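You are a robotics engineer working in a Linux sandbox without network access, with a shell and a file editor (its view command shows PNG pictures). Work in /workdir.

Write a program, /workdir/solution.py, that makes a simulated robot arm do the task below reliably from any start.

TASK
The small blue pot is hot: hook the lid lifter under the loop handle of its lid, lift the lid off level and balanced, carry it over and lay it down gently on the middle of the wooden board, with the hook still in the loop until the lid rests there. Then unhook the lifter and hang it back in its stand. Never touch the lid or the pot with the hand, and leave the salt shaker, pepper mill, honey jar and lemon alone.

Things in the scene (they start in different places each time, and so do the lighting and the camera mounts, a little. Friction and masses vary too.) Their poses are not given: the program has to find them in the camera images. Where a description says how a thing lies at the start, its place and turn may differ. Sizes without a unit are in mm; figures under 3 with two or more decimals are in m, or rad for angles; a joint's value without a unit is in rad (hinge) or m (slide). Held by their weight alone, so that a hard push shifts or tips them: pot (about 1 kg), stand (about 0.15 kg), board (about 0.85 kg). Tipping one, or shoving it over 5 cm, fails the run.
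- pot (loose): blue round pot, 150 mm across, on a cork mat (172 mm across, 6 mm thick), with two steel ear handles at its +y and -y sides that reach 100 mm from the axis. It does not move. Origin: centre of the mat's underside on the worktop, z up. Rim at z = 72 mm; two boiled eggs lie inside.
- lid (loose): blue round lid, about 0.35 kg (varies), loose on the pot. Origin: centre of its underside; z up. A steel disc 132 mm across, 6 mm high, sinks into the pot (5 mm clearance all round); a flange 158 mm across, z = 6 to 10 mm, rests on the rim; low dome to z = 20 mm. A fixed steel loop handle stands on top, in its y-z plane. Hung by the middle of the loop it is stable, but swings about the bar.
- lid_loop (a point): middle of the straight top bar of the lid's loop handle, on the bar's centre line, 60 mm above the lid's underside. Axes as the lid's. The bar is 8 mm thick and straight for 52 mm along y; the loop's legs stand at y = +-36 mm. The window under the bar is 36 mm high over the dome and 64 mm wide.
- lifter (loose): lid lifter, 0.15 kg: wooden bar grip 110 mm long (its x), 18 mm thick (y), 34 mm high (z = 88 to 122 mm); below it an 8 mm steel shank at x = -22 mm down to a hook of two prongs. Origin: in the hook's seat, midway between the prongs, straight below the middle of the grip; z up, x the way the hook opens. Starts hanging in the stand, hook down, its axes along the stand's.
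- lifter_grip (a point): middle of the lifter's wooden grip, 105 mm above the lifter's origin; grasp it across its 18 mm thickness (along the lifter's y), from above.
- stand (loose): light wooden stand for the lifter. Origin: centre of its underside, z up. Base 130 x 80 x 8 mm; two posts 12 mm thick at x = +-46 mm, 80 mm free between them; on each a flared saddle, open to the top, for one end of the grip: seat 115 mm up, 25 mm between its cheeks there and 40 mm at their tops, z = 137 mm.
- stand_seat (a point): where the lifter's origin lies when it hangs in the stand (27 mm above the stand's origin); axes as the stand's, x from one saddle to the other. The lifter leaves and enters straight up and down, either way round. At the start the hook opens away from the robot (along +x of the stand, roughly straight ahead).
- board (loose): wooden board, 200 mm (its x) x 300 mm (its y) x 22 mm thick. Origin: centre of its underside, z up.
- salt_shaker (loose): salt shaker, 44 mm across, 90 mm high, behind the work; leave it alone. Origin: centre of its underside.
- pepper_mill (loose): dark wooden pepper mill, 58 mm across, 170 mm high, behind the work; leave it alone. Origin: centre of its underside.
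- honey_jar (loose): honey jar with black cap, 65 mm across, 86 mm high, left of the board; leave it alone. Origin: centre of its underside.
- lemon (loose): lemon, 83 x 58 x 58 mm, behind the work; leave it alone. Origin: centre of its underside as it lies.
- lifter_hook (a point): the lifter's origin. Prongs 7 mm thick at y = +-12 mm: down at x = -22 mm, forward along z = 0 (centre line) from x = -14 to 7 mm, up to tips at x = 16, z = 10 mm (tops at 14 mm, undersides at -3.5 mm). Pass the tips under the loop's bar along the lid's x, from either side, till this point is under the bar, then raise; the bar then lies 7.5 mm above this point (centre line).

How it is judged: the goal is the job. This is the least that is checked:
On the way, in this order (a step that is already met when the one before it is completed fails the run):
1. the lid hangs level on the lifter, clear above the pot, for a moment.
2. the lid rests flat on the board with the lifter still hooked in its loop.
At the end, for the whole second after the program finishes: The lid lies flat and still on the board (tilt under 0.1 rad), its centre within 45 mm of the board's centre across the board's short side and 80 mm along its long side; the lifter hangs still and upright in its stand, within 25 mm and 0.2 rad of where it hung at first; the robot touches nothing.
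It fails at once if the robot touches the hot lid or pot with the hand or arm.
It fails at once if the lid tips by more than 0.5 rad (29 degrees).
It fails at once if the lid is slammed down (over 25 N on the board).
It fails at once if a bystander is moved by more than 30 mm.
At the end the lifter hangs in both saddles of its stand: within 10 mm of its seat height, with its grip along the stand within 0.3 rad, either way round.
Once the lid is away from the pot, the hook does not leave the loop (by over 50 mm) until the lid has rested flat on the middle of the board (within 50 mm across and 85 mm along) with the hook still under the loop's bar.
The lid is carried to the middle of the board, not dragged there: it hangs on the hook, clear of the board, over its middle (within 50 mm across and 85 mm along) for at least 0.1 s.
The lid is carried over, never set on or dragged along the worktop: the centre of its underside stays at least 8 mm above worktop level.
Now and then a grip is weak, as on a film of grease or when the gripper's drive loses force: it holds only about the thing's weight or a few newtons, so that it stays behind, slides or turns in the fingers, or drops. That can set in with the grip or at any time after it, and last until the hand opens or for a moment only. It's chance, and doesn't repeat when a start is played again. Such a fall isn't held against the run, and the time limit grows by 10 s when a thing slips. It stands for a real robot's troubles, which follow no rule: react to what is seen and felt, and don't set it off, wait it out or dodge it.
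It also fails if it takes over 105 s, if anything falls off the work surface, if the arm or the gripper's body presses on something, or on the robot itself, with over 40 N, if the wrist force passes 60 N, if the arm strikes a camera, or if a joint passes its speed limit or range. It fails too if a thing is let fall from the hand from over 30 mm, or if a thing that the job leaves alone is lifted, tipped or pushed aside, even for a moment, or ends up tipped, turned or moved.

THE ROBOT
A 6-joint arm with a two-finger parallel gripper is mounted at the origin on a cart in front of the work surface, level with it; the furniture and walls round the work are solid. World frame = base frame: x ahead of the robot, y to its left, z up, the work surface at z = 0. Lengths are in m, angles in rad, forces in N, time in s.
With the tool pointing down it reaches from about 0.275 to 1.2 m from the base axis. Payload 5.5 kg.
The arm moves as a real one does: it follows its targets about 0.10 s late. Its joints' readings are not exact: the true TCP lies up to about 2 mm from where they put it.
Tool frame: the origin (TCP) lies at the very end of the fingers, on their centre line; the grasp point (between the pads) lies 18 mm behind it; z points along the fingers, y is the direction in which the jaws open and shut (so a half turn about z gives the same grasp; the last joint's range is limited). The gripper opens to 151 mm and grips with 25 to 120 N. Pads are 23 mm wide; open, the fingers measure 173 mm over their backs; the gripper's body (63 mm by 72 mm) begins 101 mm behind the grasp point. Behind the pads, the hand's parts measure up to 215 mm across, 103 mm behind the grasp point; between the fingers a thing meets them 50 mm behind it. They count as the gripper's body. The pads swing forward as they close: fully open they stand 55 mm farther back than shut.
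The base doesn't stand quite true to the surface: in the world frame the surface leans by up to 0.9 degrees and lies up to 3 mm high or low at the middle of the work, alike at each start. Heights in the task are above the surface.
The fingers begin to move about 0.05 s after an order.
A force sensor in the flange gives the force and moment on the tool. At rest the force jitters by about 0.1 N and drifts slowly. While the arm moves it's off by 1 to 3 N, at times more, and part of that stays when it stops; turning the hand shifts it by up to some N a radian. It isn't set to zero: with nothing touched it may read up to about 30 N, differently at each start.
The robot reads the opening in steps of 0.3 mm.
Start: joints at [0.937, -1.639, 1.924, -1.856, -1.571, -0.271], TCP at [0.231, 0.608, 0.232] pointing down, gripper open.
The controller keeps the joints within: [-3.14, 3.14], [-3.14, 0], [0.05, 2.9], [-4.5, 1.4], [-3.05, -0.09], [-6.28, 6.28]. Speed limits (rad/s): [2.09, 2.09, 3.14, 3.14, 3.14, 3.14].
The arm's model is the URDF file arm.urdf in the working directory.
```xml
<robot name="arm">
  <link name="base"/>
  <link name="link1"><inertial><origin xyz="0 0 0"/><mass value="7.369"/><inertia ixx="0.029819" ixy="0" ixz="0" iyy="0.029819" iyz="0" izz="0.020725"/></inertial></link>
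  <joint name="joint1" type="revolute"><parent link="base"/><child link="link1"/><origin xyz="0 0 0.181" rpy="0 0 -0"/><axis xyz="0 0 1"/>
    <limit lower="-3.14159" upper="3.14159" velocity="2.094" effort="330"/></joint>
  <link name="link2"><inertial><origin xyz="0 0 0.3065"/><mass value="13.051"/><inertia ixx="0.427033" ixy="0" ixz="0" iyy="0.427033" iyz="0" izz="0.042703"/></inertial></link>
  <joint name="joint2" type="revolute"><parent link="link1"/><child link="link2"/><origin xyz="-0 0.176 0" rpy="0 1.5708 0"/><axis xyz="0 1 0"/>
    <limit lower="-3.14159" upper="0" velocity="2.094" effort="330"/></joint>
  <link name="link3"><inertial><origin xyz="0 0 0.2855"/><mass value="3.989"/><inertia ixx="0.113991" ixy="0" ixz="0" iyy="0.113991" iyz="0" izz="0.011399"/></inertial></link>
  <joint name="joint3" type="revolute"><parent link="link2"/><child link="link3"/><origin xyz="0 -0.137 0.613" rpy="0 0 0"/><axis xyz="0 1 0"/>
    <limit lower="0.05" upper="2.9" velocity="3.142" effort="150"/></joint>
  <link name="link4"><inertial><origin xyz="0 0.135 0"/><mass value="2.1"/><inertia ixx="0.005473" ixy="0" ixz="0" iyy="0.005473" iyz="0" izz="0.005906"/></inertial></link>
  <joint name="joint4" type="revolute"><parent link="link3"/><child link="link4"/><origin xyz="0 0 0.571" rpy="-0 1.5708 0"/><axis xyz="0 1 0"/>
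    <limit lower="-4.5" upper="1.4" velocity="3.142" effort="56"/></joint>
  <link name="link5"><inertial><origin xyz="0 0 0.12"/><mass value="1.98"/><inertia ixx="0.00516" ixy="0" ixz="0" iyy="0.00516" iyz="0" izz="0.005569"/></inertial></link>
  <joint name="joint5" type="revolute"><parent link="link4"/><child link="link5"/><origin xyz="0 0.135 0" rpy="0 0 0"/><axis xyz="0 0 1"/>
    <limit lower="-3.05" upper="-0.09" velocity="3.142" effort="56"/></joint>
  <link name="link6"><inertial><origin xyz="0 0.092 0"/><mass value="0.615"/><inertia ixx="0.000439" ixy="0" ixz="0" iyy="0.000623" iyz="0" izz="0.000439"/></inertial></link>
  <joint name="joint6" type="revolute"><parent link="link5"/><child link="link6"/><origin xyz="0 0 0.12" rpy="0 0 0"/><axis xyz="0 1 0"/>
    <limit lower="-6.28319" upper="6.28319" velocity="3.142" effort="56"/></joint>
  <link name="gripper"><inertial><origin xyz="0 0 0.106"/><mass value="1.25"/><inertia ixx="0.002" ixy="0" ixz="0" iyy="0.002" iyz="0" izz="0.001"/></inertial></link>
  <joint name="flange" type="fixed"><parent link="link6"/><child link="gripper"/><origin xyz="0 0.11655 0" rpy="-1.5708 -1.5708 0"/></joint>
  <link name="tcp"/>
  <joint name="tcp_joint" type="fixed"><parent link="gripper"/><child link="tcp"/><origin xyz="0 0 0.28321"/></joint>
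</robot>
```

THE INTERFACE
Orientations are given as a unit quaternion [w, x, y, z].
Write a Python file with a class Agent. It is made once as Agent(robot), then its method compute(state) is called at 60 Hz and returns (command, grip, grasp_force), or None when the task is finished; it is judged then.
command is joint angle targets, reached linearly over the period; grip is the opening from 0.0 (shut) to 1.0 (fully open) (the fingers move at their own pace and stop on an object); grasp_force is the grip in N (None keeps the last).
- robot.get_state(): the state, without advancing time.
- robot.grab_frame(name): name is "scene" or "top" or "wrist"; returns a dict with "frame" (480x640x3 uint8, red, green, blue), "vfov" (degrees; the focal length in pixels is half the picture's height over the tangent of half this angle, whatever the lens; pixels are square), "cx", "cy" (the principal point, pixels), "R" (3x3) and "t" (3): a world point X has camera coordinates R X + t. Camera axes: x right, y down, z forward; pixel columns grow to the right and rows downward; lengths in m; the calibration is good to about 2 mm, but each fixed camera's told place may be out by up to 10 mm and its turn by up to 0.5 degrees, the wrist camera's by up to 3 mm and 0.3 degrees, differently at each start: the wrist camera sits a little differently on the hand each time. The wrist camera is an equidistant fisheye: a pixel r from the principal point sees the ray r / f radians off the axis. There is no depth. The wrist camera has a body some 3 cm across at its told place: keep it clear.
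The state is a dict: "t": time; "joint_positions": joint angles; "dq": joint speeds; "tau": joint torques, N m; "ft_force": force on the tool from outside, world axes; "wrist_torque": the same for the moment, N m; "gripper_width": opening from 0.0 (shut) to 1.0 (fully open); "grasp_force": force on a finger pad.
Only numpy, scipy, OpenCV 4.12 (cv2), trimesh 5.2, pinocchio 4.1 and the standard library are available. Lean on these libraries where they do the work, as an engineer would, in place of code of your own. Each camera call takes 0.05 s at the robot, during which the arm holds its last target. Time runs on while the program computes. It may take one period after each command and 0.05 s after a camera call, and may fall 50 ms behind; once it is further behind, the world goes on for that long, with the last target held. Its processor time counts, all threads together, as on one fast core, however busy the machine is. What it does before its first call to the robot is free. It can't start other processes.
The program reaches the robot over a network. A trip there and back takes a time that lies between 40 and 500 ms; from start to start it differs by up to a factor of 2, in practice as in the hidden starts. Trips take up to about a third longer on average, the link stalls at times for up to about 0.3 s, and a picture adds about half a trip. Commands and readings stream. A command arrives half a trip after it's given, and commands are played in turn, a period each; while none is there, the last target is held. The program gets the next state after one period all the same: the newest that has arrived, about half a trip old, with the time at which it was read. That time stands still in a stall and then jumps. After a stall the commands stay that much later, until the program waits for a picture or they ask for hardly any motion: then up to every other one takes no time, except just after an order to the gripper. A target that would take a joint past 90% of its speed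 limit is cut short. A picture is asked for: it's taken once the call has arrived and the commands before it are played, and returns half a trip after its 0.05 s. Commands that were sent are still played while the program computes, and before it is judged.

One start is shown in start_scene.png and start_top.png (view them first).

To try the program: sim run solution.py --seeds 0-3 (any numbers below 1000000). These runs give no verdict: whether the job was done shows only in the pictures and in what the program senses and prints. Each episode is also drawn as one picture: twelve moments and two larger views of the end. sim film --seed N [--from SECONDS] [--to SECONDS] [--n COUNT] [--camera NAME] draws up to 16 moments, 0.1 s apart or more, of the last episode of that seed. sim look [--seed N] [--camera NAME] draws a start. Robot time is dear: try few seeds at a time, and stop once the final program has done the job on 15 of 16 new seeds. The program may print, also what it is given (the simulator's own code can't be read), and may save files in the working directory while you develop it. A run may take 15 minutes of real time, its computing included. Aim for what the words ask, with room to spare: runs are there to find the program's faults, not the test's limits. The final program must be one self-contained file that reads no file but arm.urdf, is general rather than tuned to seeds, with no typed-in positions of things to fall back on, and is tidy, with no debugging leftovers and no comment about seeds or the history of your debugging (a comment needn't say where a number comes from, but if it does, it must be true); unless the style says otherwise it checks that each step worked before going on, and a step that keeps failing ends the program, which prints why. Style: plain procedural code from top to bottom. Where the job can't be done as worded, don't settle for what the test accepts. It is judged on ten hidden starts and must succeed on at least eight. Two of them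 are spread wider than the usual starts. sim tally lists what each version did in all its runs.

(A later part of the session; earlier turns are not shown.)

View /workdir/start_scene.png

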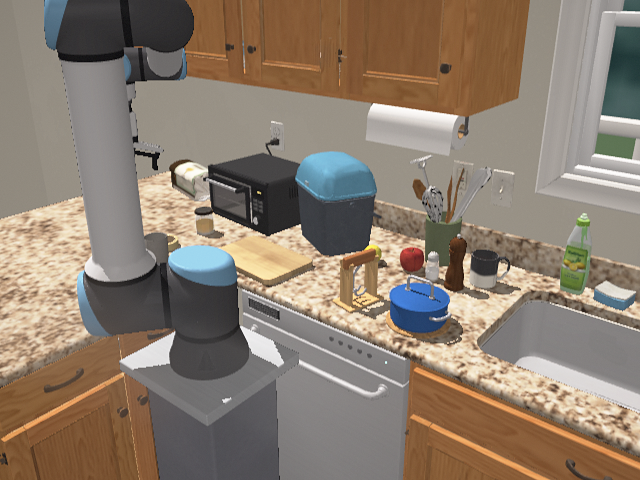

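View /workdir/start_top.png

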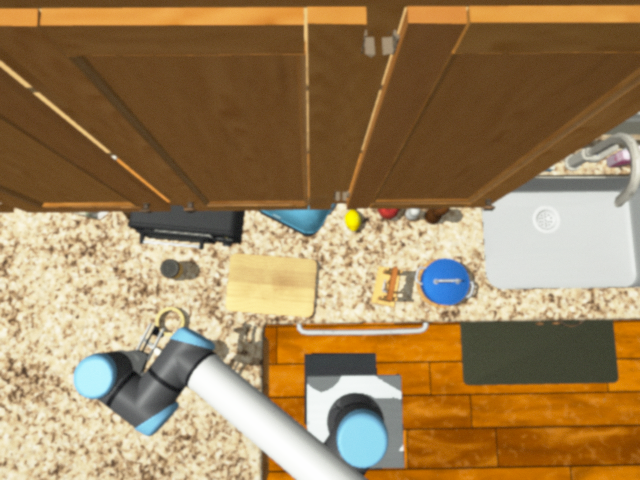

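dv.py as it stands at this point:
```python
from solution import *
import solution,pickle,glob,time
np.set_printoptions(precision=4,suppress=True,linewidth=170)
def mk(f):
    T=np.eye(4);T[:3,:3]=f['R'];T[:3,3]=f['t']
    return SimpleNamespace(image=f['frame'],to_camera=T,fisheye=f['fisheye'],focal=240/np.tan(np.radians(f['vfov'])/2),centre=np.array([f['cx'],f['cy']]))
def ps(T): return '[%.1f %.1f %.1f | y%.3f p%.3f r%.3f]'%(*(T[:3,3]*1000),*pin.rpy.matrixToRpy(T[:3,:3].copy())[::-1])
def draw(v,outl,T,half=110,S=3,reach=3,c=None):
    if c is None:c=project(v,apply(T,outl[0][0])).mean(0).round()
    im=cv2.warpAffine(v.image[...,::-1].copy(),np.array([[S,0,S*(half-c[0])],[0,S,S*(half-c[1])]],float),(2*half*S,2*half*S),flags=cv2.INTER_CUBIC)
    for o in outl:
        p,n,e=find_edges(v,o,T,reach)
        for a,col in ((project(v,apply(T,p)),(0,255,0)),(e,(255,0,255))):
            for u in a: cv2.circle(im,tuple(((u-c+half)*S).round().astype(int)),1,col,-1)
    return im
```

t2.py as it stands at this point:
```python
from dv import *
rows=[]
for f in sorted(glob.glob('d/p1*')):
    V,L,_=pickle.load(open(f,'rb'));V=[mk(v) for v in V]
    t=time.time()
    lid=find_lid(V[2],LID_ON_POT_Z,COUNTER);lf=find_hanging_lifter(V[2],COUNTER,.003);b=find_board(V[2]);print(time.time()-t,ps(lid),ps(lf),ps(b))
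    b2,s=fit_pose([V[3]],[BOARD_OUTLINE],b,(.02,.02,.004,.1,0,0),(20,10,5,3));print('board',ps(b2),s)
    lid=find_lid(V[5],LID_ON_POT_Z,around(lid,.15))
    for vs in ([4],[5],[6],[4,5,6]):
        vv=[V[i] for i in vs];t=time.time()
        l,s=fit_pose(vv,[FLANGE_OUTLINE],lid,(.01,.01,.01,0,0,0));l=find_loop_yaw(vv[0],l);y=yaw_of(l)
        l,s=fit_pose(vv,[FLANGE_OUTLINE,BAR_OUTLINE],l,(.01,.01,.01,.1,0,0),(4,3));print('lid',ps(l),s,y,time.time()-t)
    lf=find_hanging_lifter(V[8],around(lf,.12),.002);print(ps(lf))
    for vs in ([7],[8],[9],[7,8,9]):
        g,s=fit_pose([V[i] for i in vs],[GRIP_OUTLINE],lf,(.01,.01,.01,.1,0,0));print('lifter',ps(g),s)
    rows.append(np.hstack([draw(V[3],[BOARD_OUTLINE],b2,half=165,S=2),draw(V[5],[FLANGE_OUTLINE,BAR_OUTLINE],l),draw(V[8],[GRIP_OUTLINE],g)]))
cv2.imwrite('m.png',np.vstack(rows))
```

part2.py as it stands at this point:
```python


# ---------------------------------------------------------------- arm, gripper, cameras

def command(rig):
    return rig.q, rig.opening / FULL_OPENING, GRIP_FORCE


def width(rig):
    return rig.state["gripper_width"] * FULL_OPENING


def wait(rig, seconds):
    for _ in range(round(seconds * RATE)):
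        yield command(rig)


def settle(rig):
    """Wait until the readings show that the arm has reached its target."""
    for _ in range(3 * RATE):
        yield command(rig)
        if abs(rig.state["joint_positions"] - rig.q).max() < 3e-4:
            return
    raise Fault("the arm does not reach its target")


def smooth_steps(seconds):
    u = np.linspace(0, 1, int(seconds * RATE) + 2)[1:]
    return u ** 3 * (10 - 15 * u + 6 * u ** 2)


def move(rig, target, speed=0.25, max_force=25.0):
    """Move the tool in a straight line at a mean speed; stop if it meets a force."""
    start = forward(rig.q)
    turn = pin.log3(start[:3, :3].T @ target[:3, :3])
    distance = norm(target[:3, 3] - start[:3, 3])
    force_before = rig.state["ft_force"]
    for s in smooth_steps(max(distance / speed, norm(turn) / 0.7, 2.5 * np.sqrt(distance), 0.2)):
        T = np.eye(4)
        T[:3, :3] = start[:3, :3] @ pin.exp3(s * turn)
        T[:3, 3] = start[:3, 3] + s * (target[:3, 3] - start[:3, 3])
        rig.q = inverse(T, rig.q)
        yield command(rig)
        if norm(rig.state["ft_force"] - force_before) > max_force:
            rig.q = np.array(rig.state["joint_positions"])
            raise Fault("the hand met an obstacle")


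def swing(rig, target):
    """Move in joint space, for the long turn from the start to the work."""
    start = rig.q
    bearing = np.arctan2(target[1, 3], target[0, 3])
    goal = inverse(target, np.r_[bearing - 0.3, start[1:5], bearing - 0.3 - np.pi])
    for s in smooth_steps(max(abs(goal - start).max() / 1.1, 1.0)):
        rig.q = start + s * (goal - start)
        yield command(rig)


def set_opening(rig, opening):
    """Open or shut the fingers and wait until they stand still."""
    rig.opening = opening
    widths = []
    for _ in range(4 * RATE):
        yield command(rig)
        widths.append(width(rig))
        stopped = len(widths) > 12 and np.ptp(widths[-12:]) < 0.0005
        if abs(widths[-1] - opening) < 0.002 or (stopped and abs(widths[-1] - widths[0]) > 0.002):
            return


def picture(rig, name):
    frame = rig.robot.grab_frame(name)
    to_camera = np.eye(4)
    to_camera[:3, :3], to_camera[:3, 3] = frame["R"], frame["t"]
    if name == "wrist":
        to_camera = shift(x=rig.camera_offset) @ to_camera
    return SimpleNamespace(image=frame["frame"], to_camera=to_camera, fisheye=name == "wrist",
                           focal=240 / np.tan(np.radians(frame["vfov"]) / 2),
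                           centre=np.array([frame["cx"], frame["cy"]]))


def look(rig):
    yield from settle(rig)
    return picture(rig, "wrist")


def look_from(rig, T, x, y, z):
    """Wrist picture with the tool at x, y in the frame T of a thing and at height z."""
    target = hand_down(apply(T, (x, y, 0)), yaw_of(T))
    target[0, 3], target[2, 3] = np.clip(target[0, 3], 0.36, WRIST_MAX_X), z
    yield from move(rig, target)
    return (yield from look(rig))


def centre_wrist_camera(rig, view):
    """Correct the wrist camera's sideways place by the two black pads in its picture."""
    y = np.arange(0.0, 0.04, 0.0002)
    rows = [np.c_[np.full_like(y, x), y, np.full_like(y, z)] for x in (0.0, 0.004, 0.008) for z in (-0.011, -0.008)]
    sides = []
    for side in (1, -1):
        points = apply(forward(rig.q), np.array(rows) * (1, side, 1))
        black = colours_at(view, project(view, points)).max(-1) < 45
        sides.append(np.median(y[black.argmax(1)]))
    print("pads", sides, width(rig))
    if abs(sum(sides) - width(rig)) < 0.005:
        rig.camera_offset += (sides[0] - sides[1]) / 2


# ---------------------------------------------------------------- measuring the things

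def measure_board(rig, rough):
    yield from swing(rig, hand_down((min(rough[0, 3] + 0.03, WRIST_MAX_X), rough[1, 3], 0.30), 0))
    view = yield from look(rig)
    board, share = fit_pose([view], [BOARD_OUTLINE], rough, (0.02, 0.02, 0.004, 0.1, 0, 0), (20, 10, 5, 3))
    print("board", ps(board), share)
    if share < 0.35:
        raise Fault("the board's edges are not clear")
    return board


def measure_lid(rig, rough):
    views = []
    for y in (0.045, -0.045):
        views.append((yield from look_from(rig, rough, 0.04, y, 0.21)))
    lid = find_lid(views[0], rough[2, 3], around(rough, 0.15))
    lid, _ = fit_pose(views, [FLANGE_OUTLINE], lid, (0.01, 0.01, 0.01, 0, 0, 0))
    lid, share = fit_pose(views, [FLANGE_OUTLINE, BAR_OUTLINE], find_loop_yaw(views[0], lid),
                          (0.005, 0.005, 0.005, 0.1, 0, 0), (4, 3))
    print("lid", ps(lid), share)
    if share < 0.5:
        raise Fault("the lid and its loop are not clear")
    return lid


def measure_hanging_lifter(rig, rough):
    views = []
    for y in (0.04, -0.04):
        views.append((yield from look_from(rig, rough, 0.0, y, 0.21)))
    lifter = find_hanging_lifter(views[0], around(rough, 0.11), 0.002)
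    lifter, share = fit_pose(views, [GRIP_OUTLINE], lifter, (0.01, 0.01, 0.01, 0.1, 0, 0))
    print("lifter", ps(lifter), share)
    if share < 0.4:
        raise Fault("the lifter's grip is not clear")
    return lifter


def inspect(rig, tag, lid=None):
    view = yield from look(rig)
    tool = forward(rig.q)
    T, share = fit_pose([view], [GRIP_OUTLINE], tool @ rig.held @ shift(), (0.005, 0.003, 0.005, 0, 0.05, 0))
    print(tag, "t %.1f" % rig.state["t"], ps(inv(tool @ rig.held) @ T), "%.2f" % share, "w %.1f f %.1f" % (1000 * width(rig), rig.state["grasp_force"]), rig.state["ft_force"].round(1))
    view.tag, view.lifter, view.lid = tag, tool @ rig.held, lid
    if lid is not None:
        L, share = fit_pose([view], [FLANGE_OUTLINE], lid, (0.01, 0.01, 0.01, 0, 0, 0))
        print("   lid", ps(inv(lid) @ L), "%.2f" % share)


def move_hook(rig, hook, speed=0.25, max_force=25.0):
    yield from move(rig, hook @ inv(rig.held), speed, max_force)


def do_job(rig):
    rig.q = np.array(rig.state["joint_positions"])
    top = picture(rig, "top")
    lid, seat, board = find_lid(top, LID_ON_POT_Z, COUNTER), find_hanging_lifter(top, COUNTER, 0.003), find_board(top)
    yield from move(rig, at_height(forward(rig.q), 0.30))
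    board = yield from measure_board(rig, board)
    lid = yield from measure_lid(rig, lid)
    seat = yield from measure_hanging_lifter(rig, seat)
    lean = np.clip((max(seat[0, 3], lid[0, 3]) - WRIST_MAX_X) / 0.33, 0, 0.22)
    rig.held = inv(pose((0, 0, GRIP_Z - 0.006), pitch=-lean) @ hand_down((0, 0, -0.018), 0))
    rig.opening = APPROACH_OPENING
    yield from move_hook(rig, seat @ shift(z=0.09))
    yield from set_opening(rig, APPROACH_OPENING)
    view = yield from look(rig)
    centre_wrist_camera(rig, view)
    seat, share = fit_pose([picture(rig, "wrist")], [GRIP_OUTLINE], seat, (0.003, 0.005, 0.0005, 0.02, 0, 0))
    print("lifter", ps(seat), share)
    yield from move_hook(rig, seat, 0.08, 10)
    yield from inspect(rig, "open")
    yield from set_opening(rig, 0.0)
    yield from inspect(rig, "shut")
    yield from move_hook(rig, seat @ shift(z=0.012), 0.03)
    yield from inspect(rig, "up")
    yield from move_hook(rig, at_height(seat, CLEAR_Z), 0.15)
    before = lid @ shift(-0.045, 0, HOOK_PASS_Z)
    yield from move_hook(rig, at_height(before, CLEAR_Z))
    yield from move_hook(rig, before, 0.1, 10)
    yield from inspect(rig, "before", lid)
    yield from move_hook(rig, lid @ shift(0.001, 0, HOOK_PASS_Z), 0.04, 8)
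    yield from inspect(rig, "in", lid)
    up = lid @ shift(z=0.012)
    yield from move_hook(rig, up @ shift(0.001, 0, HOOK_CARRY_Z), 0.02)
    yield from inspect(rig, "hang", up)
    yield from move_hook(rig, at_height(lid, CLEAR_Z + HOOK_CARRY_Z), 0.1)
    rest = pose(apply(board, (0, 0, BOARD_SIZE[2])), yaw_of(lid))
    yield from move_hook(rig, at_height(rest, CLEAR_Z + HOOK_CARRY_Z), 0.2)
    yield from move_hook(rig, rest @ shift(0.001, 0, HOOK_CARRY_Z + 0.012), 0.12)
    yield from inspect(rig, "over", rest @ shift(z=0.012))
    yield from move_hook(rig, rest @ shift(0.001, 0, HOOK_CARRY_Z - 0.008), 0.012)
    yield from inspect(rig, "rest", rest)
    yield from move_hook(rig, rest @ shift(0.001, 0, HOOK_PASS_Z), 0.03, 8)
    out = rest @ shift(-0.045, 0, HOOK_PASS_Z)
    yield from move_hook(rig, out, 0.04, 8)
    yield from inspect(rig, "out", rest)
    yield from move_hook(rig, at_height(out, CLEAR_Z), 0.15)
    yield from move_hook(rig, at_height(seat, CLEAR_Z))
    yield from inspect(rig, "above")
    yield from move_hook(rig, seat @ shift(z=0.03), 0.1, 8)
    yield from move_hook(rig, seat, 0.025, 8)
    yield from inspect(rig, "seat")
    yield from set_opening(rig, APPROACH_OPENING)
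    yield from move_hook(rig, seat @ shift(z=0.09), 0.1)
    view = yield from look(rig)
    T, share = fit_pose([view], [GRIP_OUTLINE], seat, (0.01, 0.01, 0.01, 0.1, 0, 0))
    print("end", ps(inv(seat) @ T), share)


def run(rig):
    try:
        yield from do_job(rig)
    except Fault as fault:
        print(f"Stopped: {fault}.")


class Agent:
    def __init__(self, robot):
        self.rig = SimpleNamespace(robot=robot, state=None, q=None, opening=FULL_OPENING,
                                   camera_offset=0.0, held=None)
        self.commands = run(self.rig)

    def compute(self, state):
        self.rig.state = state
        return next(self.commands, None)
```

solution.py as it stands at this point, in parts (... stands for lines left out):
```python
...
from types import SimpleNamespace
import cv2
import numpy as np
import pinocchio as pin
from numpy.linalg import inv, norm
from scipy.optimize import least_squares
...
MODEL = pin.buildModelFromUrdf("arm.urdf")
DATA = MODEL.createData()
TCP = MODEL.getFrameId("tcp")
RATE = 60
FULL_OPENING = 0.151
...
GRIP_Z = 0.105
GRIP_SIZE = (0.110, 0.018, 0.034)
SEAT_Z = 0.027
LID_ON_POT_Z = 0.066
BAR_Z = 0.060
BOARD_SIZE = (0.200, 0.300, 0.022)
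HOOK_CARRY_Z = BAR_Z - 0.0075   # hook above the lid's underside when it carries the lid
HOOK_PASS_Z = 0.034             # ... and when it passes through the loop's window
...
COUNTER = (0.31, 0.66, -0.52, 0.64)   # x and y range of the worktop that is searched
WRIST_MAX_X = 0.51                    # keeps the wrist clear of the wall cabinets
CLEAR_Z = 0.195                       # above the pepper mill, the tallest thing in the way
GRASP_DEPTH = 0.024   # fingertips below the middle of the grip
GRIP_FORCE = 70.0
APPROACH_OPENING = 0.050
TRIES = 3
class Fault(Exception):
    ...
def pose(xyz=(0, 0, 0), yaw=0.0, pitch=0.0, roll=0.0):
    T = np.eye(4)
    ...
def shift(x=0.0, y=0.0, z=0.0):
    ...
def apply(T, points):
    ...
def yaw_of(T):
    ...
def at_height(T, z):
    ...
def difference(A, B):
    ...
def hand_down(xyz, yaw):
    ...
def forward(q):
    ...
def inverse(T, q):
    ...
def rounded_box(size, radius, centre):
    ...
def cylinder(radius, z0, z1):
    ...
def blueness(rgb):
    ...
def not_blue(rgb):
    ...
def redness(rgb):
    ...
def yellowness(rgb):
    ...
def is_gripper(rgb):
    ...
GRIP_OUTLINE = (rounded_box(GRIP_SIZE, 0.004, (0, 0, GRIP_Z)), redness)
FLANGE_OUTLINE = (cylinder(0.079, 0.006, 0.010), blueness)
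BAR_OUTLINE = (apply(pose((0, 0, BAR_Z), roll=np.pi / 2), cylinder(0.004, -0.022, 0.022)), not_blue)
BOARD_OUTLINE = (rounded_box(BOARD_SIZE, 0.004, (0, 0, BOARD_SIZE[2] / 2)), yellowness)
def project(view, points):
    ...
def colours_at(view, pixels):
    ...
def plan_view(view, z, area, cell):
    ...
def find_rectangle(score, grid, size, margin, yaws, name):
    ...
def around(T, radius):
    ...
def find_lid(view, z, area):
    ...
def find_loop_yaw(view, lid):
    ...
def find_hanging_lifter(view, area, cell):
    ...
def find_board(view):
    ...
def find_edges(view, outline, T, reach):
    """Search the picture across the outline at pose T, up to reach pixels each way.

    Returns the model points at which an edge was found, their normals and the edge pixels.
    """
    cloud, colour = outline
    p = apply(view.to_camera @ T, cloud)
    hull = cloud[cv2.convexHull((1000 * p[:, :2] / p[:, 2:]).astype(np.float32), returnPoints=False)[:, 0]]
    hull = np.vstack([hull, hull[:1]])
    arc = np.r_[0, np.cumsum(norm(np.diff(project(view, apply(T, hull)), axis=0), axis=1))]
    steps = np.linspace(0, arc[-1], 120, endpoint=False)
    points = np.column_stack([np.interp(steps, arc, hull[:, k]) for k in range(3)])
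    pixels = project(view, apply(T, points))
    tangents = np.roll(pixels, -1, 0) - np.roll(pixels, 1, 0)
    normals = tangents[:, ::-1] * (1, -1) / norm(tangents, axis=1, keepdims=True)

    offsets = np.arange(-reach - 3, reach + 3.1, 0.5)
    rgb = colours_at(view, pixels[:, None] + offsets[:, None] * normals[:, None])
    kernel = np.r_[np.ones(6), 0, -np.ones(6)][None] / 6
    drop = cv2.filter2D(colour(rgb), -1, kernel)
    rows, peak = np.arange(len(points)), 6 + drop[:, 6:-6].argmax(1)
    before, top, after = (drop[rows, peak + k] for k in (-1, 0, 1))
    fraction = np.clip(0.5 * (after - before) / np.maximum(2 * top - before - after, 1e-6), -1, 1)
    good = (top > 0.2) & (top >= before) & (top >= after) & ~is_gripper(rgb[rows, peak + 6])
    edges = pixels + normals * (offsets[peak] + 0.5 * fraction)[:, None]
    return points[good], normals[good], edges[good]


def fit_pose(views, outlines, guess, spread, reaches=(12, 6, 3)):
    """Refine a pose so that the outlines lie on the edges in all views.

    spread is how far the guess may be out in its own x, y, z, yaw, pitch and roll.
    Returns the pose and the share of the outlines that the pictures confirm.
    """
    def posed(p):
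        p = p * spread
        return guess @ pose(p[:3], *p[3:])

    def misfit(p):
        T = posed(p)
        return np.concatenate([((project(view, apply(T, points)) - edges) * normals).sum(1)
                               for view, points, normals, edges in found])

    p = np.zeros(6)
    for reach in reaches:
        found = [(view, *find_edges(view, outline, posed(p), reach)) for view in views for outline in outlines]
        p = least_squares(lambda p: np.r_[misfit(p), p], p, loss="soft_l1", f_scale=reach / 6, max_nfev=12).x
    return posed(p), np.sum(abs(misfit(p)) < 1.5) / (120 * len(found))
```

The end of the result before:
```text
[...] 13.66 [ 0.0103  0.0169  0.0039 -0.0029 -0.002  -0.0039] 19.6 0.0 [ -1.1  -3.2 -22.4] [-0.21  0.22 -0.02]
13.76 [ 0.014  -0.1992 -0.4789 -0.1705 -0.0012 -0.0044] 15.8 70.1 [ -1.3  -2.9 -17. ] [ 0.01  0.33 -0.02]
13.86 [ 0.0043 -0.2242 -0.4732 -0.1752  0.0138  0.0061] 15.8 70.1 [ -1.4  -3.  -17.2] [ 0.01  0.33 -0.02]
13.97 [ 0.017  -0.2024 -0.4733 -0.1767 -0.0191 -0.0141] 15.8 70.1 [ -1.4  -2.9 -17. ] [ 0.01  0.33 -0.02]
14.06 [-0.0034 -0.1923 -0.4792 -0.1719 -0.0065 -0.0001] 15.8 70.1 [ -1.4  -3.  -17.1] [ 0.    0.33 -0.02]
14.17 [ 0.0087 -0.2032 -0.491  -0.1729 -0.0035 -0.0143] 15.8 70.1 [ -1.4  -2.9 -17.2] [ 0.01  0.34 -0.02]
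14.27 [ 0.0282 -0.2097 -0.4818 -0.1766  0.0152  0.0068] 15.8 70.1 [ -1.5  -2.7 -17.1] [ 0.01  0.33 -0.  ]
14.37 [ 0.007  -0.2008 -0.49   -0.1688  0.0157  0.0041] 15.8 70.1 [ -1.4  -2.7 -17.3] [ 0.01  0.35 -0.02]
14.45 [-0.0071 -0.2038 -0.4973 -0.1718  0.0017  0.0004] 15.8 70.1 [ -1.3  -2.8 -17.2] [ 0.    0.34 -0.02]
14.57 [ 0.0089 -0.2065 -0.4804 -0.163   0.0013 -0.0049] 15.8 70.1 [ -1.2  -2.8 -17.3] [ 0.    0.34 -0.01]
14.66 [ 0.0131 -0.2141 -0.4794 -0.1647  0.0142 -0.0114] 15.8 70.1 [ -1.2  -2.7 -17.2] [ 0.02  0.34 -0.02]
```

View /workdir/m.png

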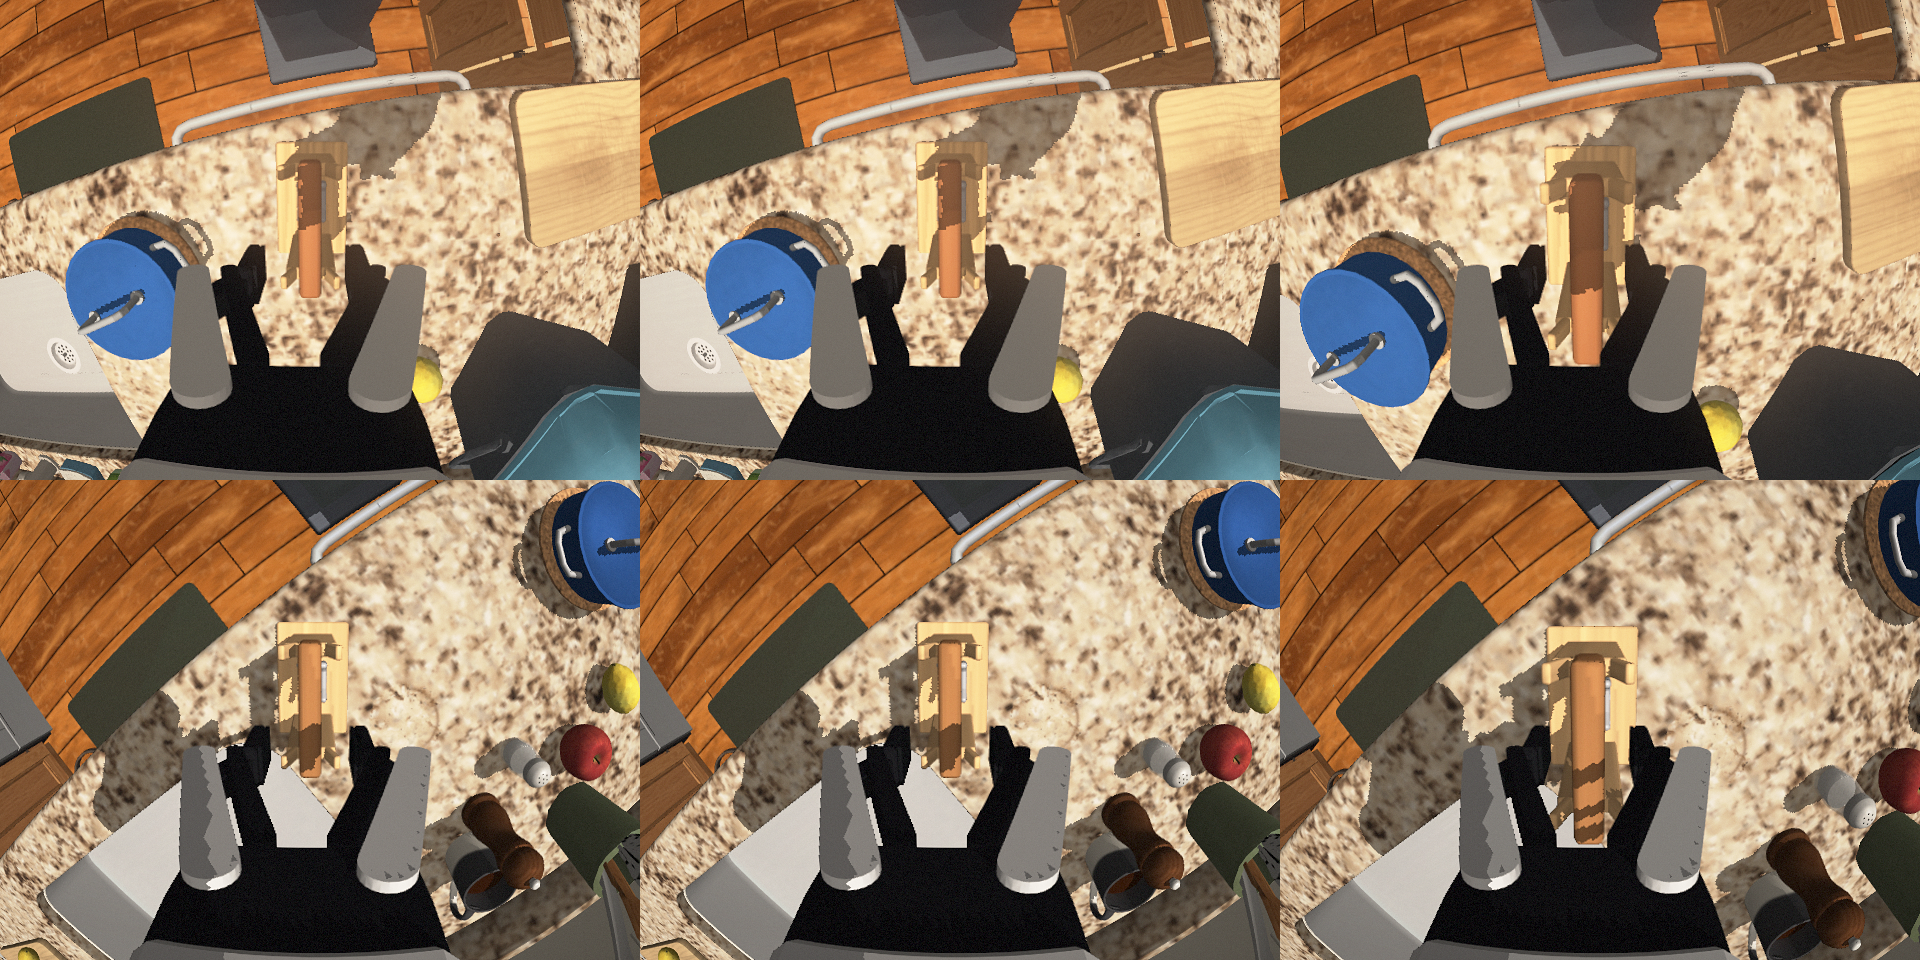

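```bash
cd /workdir; python3 - <<'E'
s=open('part2.py').read()
s=s.replace('''abs(rig.state["joint_positions"] - rig.q).max() < 3e-4:''','''abs(rig.state["joint_positions"] - rig.q).max() < 0.002 and abs(rig.state["dq"]).max() < 0.008:''')
a=s.index('    y = np.arange(0.0, 0.04');b=s.index('    print("pads"')
s=s[:a]+'''    y = width(rig) / 2 + np.arange(-0.007, 0.007, 0.0002)
    rows = np.array([np.c_[np.full_like(y, 0.008), y, np.full_like(y, z)] for z in np.linspace(-0.012, -0.007, 6)])
    sides = []
    for side in (1, -1):
        rgb = colours_at(view, project(view, apply(forward(rig.q), rows * (1, side, 1))))
        brightness = np.minimum(rgb.max(-1), 90).mean(0)
        sides.append(y[4 + (brightness[:-8] - brightness[8:]).argmax()])
'''+s[b:]
open('part2.py','w').write(s)
E
cat part1.py part2.py tail.py > dev.py; sim run dev.py --seeds 1-2
```

```text
seed 1: ran (41.75 s, 0.2 s of it while the program computed)
  peaks (forces smoothed over 0.04 s; joint_speed as a share of its limit): {'wrist_N': 9.21, 'joint_speed': 0.65}
  printed:
    board [428.5 322.3 -0.3 | y0.067 p-0.000 r0.000] 0.7416666666666667
    lid [482.9 -326.1 64.9 | y0.228 p-0.000 r0.000] 0.8916666666666667
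    lifter [423.7 -86.2 27.7 | y-0.190 p0.000 r0.000] 0.9916666666666667
    pads [np.float64(0.022979350132625986), np.float64(0.026579350132625978)] 0.050358700265251986
    lifter [424.0 -84.4 27.3 | y-0.188 p0.000 r0.000] 1.0
    open t 13.6 [0.9 0.1 -0.3 | y0.000 p-0.007 r0.000] 0.96 w 50.1 f 0.0 [ 2.9 -5.4 -6.4]
    shut t 14.4 [-0.3 -0.1 0.7 | y0.000 p0.007 r0.000] 0.88 w 15.8 f 70.1 [ 2.8 -5.2 -1.2]
    up t 15.2 [-1.0 0.1 -0.3 | y0.000 p0.009 r0.000] 0.86 w 15.8 f 69.6 [ 2.7 -5.6 -8.4]
    before t 18.9 [0.3 0.2 -2.8 | y0.000 p-0.049 r-0.000] 0.51 w 15.8 f 69.6 [ 1.  -4.4 -8.1]
       lid [0.8 3.0 0.5 | y0.000 p-0.000 r0.000] 0.45
    in t 20.5 [2.5 0.2 -1.7 | y0.000 p-0.020 r-0.000] 0.43 w 15.8 f 69.6 [ 0.8 -4.1 -8.6]
       lid [0.7 2.6 -0.0 | y0.000 p-0.000 r0.000] 0.69
    hang t 22.3 [2.5 0.4 -1.8 | y0.000 p-0.021 r0.000] 0.44 w 15.8 f 70.1 [  0.9  -4.3 -12. ]
       lid [0.6 2.9 -4.0 | y0.000 p-0.000 r0.000] 0.72
    over t 28.6 [1.7 0.0 -1.8 | y0.000 p-0.015 r-0.000] 0.61 w 15.8 f 70.1 [  0.8  -4.5 -12. ]
       lid [0.4 2.3 -4.3 | y0.000 p-0.000 r0.000] 0.76
    rest t 30.5 [1.9 0.1 -1.2 | y0.000 p-0.015 r0.000] 0.58 w 15.8 f 70.7 [ 1. -4. -8.]
       lid [0.3 2.3 -4.8 | y0.000 p-0.000 r0.000] 0.75
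    out t 32.5 [2.3 0.1 -1.5 | y0.000 p-0.023 r0.000] 0.59 w 15.8 f 70.6 [ 0.7 -4.1 -8.1]
       lid [0.8 2.7 -4.4 | y0.000 p-0.000 r0.000] 0.52
    above t 35.4 [-0.2 0.1 -0.5 | y0.000 p0.000 r-0.000] 0.87 w 15.8 f 70.6 [ 2.7 -5.5 -8. ]
    seat t 38.4 [-0.3 -0.0 0.6 | y0.000 p0.007 r0.000] 0.88 w 15.8 f 72.0 [ 1.2 -4.7  1.3]
    end [0.5 -0.1 -1.0 | y0.001 p-0.000 r0.000] 1.0
    d/r_20b327.pkl
seed 2: ran (42.67 s, 0.22 s of it while the program computed)
  peaks (forces smoothed over 0.04 s; joint_speed as a share of its limit): {'wrist_N': 9.13, 'joint_speed': 0.65}
  printed:
    board [480.8 357.9 -0.8 | y-0.034 p0.000 r0.000] 0.775
    lid [498.8 29.2 63.8 | y-0.376 p0.000 r0.000] 0.8958333333333334
    lifter [433.8 -381.2 28.6 | y-0.633 p0.000 r0.000] 0.9291666666666667
    pads [np.float64(0.025979350132625978), np.float64(0.023379350132625983)] 0.050358700265251986
    lifter [433.4 -382.3 27.6 | y-0.633 p0.000 r0.000] 0.875
    open t 13.0 [0.8 -0.4 -1.1 | y0.000 p-0.005 r0.000] 0.76 w 50.1 f 0.0 [ -1.1  -3.5 -22.4]
    shut t 13.9 [0.8 -0.5 -1.1 | y0.000 p-0.002 r-0.000] 0.50 w 15.8 f 70.2 [ -1.5  -3.1 -17.3]
    up t 14.8 [0.8 -0.4 -3.2 | y0.000 p-0.005 r-0.000] 0.47 w 15.8 f 69.6 [ -1.2  -3.5 -24.3]
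    before t 19.1 [2.3 -0.3 -1.7 | y0.000 p-0.013 r0.000] 0.56 w 15.8 f 69.7 [ -1.7  -3.  -24. ]
       lid [0.8 -2.0 -0.2 | y0.000 p-0.000 r0.000] 0.42
    in t 20.8 [2.3 -0.3 -1.4 | y0.000 p-0.018 r0.000] 0.61 w 15.8 f 69.7 [ -1.7  -2.9 -24.3]
       lid [0.9 -2.3 -0.5 | y0.000 p-0.000 r0.000] 0.65
    hang t 22.7 [3.0 -0.4 -2.3 | y0.000 p-0.027 r0.000] 0.61 w 15.8 f 70.1 [ -1.8  -3.2 -28. ]
       lid [0.5 -2.0 -3.4 | y0.000 p-0.000 r0.000] 0.69
    over t 27.4 [2.1 -0.6 -2.2 | y0.000 p-0.017 r-0.000] 0.60 w 15.8 f 70.3 [ -2.   -3.  -27.8]
       lid [1.8 -1.9 -3.5 | y0.000 p-0.000 r0.000] 0.76
    rest t 29.5 [2.9 -0.4 -1.6 | y0.000 p-0.023 r-0.000] 0.62 w 15.8 f 70.9 [ -1.7  -3.1 -23.8]
       lid [-0.2 -2.2 -4.9 | y0.000 p-0.000 r0.000] 0.77
    out t 31.6 [1.9 -0.4 -1.4 | y0.000 p-0.016 r-0.000] 0.62 w 15.8 f 70.9 [ -1.6  -3.  -24.2]
       lid [0.2 -1.9 -4.6 | y0.000 p-0.000 r0.000] 0.52
    above t 36.1 [-0.1 -0.3 -0.9 | y0.000 p0.002 r0.000] 0.27 w 15.8 f 70.9 [ -1.   -2.9 -24.3]
    seat t 39.2 [1.2 -0.5 -1.3 | y0.000 p-0.006 r-0.000] 0.50 w 15.8 f 72.2 [ -2.9  -0.9 -14.5]
    end [0.6 -0.1 -1.8 | y-0.002 p0.000 r0.000] 0.875
    d/r_2176ea.pkl
seed 1 drawn, picture: /workdir/pics/film_8_1.png
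seed 2 drawn, picture: /workdir/pics/film_8_2.png
2 run
```

View /workdir/pics/film_8_1.png

```bash
cd /workdir; cat > t3.py <<'E'
from dv import *
import sys
rows=[]
for n in sys.argv[1:]:
  V,L=pickle.load(open(f'd/r_{n}.pkl','rb'))
  r=[]
  for v in V:
    if getattr(v,'tag','') in('up','before','hang','over'):
      r.append(draw(v,[GRIP_OUTLINE],v.lifter,half=120,S=2,c=np.array([310,255])))
  rows.append(np.hstack(r))
cv2.imwrite('m.png',np.vstack(rows))
E
python3 t3.py 20b327 2176ea
```

View /workdir/m.png

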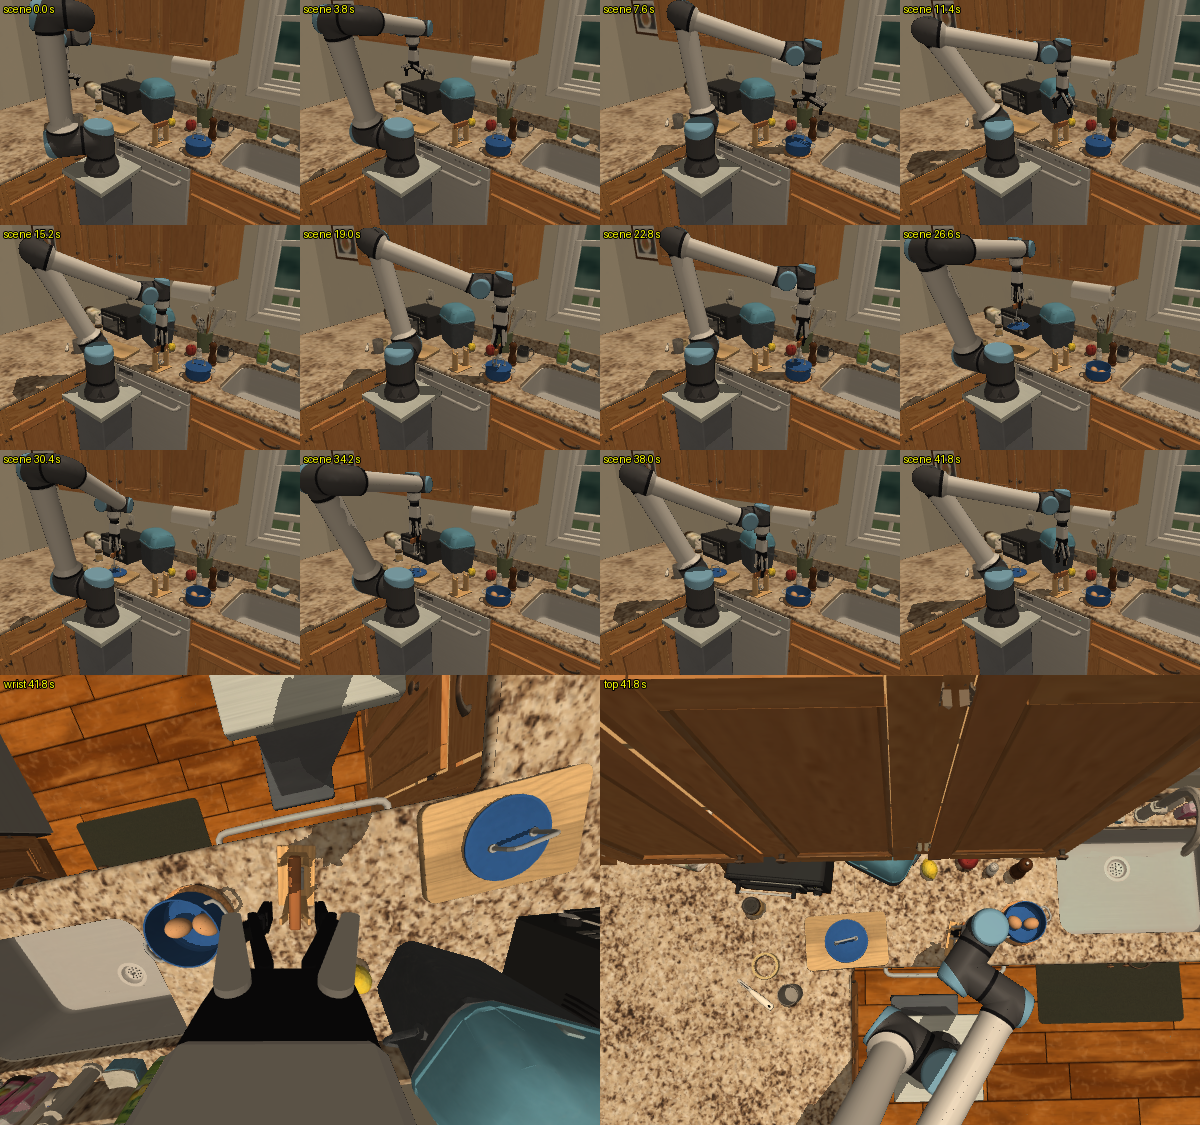

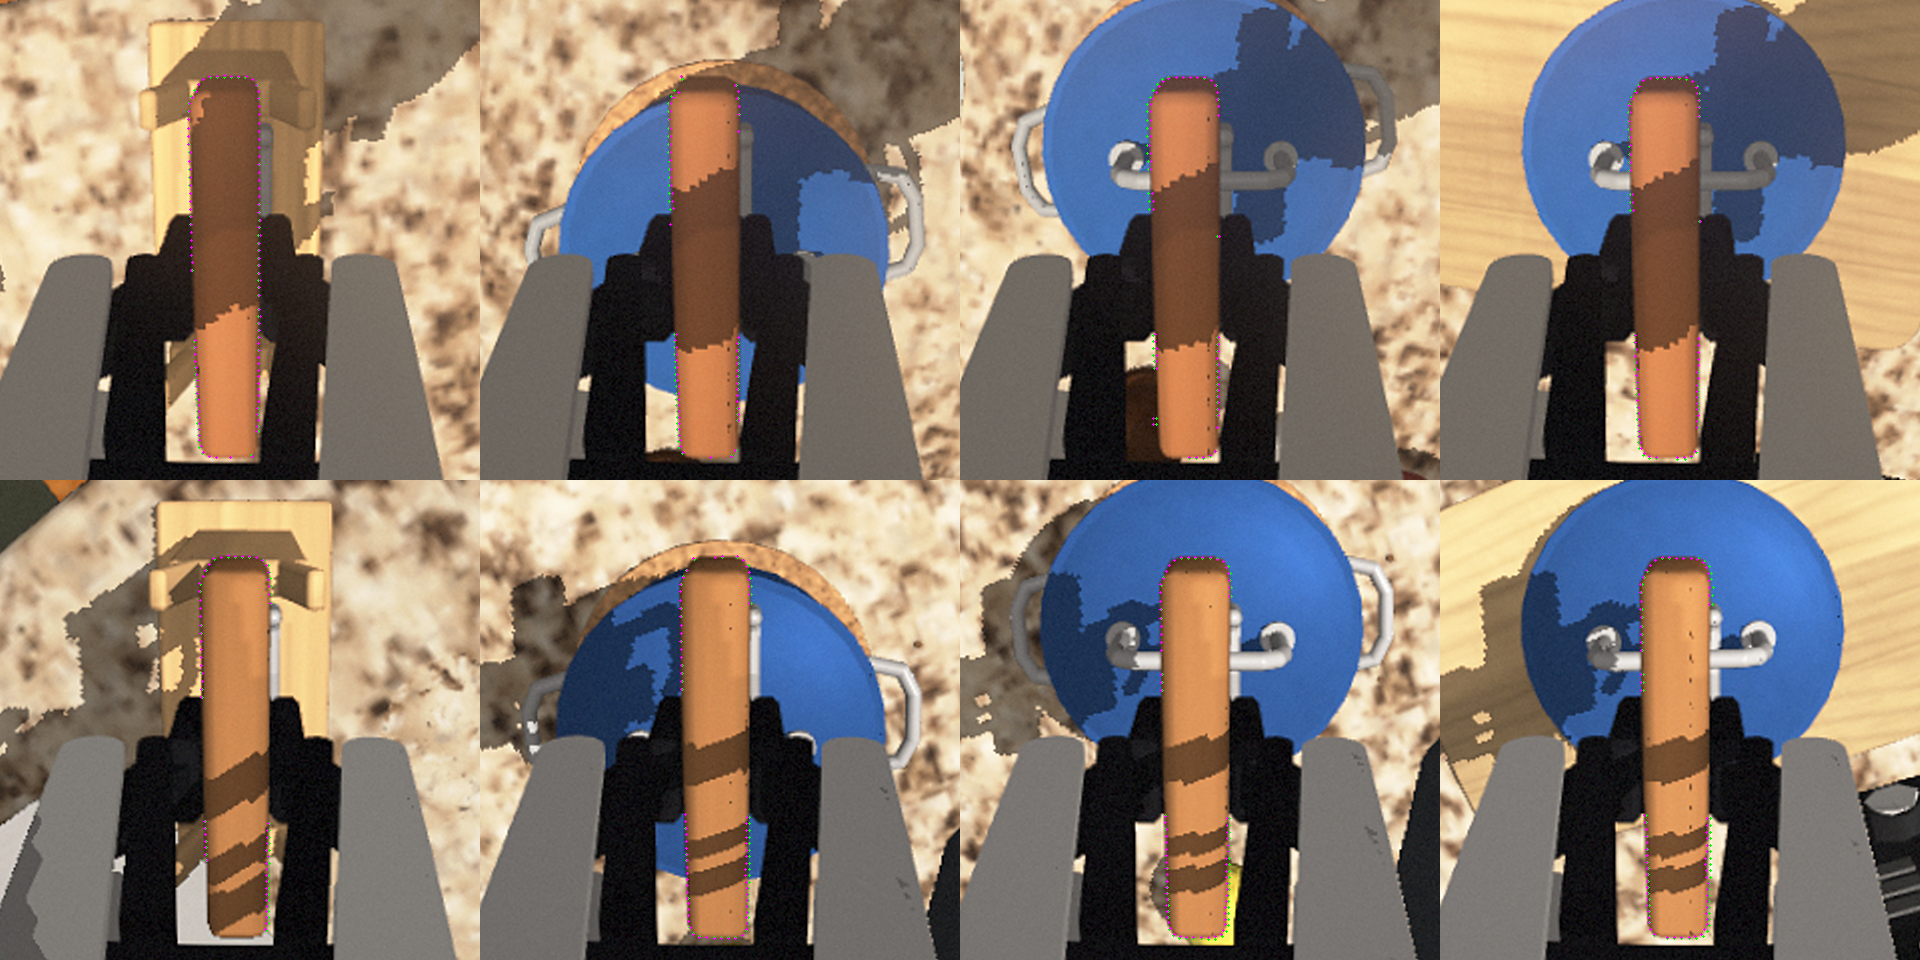

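```bash
cd /workdir; python3 - <<'E'
s=open('part1.py').read()
a=s.index('    offsets = np.arange(-reach - 3');b=s.index('def fit_pose')
s=s[:a]+'''    offsets = np.arange(-reach - 3, reach + 3.1, 0.5)
    rgb = colours_at(view, pixels[:, None] + offsets[:, None] * normals[:, None])
    drop = cv2.filter2D(colour(rgb), -1, np.r_[np.ones(6), 0, -np.ones(6)][None] / 6)
    rows, peak = np.arange(len(points)), 6 + drop[:, 6:-6].argmax(1)

    # The edge lies where the colour is halfway between that inside and that outside.
    across = rgb[rows[:, None], peak[:, None] + np.arange(-5, 6)]
    step = across[:, 0] - across[:, -1]
    inside = np.einsum("ijk,ik->ij", across - across[:, -1:], step) / ((step ** 2).sum(1, keepdims=True) + 1)
    edges = pixels + normals * (offsets[peak] + 0.5 * (np.clip(inside, 0, 1).sum(1) - 5.5))[:, None]
    good = (drop[rows, peak] > 0.2) & (norm(step, axis=1) > 20) & ~is_gripper(across[:, -1])
    return points[good], normals[good], edges[good]


'''+s[b:]
open('part1.py','w').write(s)
s=open('part2.py').read()
s=s.replace('''    yield from swing(rig, hand_down((min(rough[0, 3] + 0.03, WRIST_MAX_X), rough[1, 3], 0.30), 0))
    view = yield from look(rig)
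''','''    rig.opening = APPROACH_OPENING
    yield from swing(rig, hand_down((rough[0, 3] - 0.05, rough[1, 3], 0.28), 0))
    centre_wrist_camera(rig, (yield from look(rig)))
    yield from set_opening(rig, FULL_OPENING)
    view = yield from look(rig)
''')
s=s.replace('''    centre_wrist_camera(rig, view)
    seat, share = fit_pose([picture(rig, "wrist")]''','''    seat, share = fit_pose([view]''')
s=s.replace('shift(z=0.012)\n','shift(z=0.02)\n').replace('move_hook(rig, seat, 0.025, 8)','move_hook(rig, seat @ shift(z=0.001), 0.025, 12)')
open('part2.py','w').write(s)
E
cp part1.py solution.py; cat > t4.py <<'E'
from dv import *
import sys
for n in sys.argv[1:]:
  V,L=pickle.load(open(f'd/r_{n}.pkl','rb'))
  W=[v for v in V if v.name=='wrist']
  for v in V:
    if hasattr(v,'tag'):
      T,s=fit_pose([v],[GRIP_OUTLINE],v.lifter,(.005,.003,.005,0,.05,0));o=''
      if v.lid is not None:
        Ld,s2=fit_pose([v],[FLANGE_OUTLINE],v.lid,(.01,.01,.01,0,0,0));o=ps(inv(v.lid)@Ld)
      print(v.tag,ps(inv(v.lifter)@T),'%.2f'%s,o)
E
python3 t4.py 20b327 2176ea; python3 t2.py | grep -v '^\['
```

```text
open [1.2 0.2 2.1 | y0.000 p-0.015 r-0.000] 0.84 
shut [1.9 -0.0 1.3 | y0.000 p-0.018 r0.000] 0.83 
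up [1.3 0.2 1.2 | y0.000 p-0.017 r0.000] 0.85 
before [-0.1 0.6 5.4 | y0.000 p-0.050 r0.000] 0.47 [0.2 3.0 1.5 | y0.000 p-0.000 r0.000]
in [0.8 0.3 0.8 | y0.000 p-0.010 r-0.000] 0.48 [0.5 2.6 1.3 | y0.000 p-0.000 r0.000]
hang [0.8 0.5 -0.1 | y0.000 p-0.011 r-0.000] 0.45 [0.3 3.0 -2.6 | y0.000 p-0.000 r0.000]
over [0.7 0.1 0.4 | y0.000 p-0.014 r-0.000] 0.62 [-0.3 2.3 -2.6 | y0.000 p-0.000 r0.000]
rest [0.8 0.3 2.2 | y0.000 p-0.013 r0.000] 0.59 [-0.5 2.3 -3.3 | y0.000 p-0.000 r0.000]
out [1.7 0.1 0.4 | y0.000 p-0.020 r0.000] 0.58 [-0.1 2.8 -2.7 | y0.000 p-0.000 r0.000]
above [2.2 0.2 1.1 | y0.000 p-0.026 r0.000] 0.85 
seat [2.3 0.0 1.8 | y0.000 p-0.023 r-0.000] 0.85 
open [-3.9 -0.3 -0.1 | y0.000 p0.038 r0.000] 0.62 
shut [-2.3 -0.4 2.7 | y0.000 p0.022 r0.000] 0.40 
up [-4.0 -0.1 0.1 | y0.000 p0.036 r0.000] 0.43 
before [6.3 -0.1 4.4 | y0.000 p-0.118 r0.000] 0.53 [0.4 -1.9 0.9 | y0.000 p-0.000 r0.000]
in [1.4 -0.2 -0.3 | y0.000 p-0.016 r-0.000] 0.61 [0.6 -2.2 0.2 | y0.000 p-0.000 r0.000]
hang [1.2 -0.3 -0.2 | y0.000 p-0.017 r0.000] 0.59 [0.3 -2.0 -2.8 | y0.000 p-0.000 r0.000]
over [2.4 -0.6 -0.4 | y0.000 p-0.028 r-0.000] 0.59 [1.5 -1.9 -2.4 | y0.000 p-0.000 r0.000]
rest [2.9 -0.4 -0.1 | y0.000 p-0.030 r-0.000] 0.61 [-0.6 -2.3 -3.5 | y0.000 p-0.000 r0.000]
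out [3.6 -0.3 -0.4 | y0.000 p-0.037 r0.000] 0.62 [-0.4 -2.1 -3.2 | y0.000 p-0.000 r0.000]
above [-1.1 -0.3 0.6 | y0.000 p0.008 r0.000] 0.25 
seat [-3.3 -0.3 1.6 | y0.000 p0.032 r0.000] 0.39 
0.6592822074890137 [478.0 -92.0 66.0 | y0.000 p-0.000 r0.000] [436.0 -412.0 27.0 | y0.200 p-0.000 r0.000] [460.0 235.0 0.0 | y-0.000 p0.000 r0.000]
board [472.1 235.8 0.2 | y-0.023 p0.000 r0.000] 0.775
lid [487.1 -89.9 66.2 | y-0.208 p0.000 r0.000] 0.85 -0.23079632679489534 0.059687137603759766
lid [486.8 -89.8 65.6 | y-0.211 p0.000 r0.000] 0.8458333333333333 -0.23079632679489534 0.04978585243225098
lid [486.4 -89.5 65.1 | y-0.209 p0.000 r0.000] 0.7958333333333333 -0.23079632679489534 0.039191484451293945
lid [486.7 -89.7 66.2 | y-0.212 p0.000 r0.000] 0.8333333333333334 -0.23079632679489534 0.07463908195495605
lifter [445.6 -413.4 28.0 | y0.204 p-0.000 r0.000] 0.6833333333333333
lifter [446.1 -413.2 28.0 | y0.209 p-0.000 r0.000] 0.7416666666666667
lifter [444.3 -414.5 39.4 | y0.199 p-0.000 r0.000] 0.5166666666666667
lifter [445.3 -413.0 30.4 | y0.203 p-0.000 r0.000] 0.6222222222222222
0.612154483795166 [490.0 104.0 66.0 | y0.000 p-0.000 r0.000] [574.0 -376.0 27.0 | y-0.200 p0.000 r0.000] [480.0 375.0 0.0 | y-0.160 p0.000 r0.000]
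board [480.8 385.5 0.6 | y-0.111 p0.000 r0.000] 0.6916666666666667
lid [490.5 110.8 66.1 | y-0.653 p0.000 r0.000] 0.85 -0.6707963267948956 0.04840397834777832
lid [490.3 111.2 66.1 | y-0.650 p0.000 r0.000] 0.8541666666666666 -0.6707963267948956 0.04521584510803223
lid [489.9 111.5 66.0 | y-0.638 p0.000 r0.000] 0.8333333333333334 -0.6707963267948956 0.04510617256164551
lid [490.1 111.2 66.8 | y-0.651 p0.000 r0.000] 0.8486111111111111 -0.6707963267948956 0.09473323822021484
lifter [578.8 -371.2 31.3 | y-0.250 p0.000 r0.000] 0.5416666666666666
lifter [578.3 -370.9 32.8 | y-0.248 p0.000 r0.000] 0.7166666666666667
lifter [578.7 -372.1 29.5 | y-0.285 p0.000 r0.000] 0.3333333333333333
lifter [578.6 -371.0 31.9 | y-0.249 p0.000 r0.000] 0.5277777777777778
```

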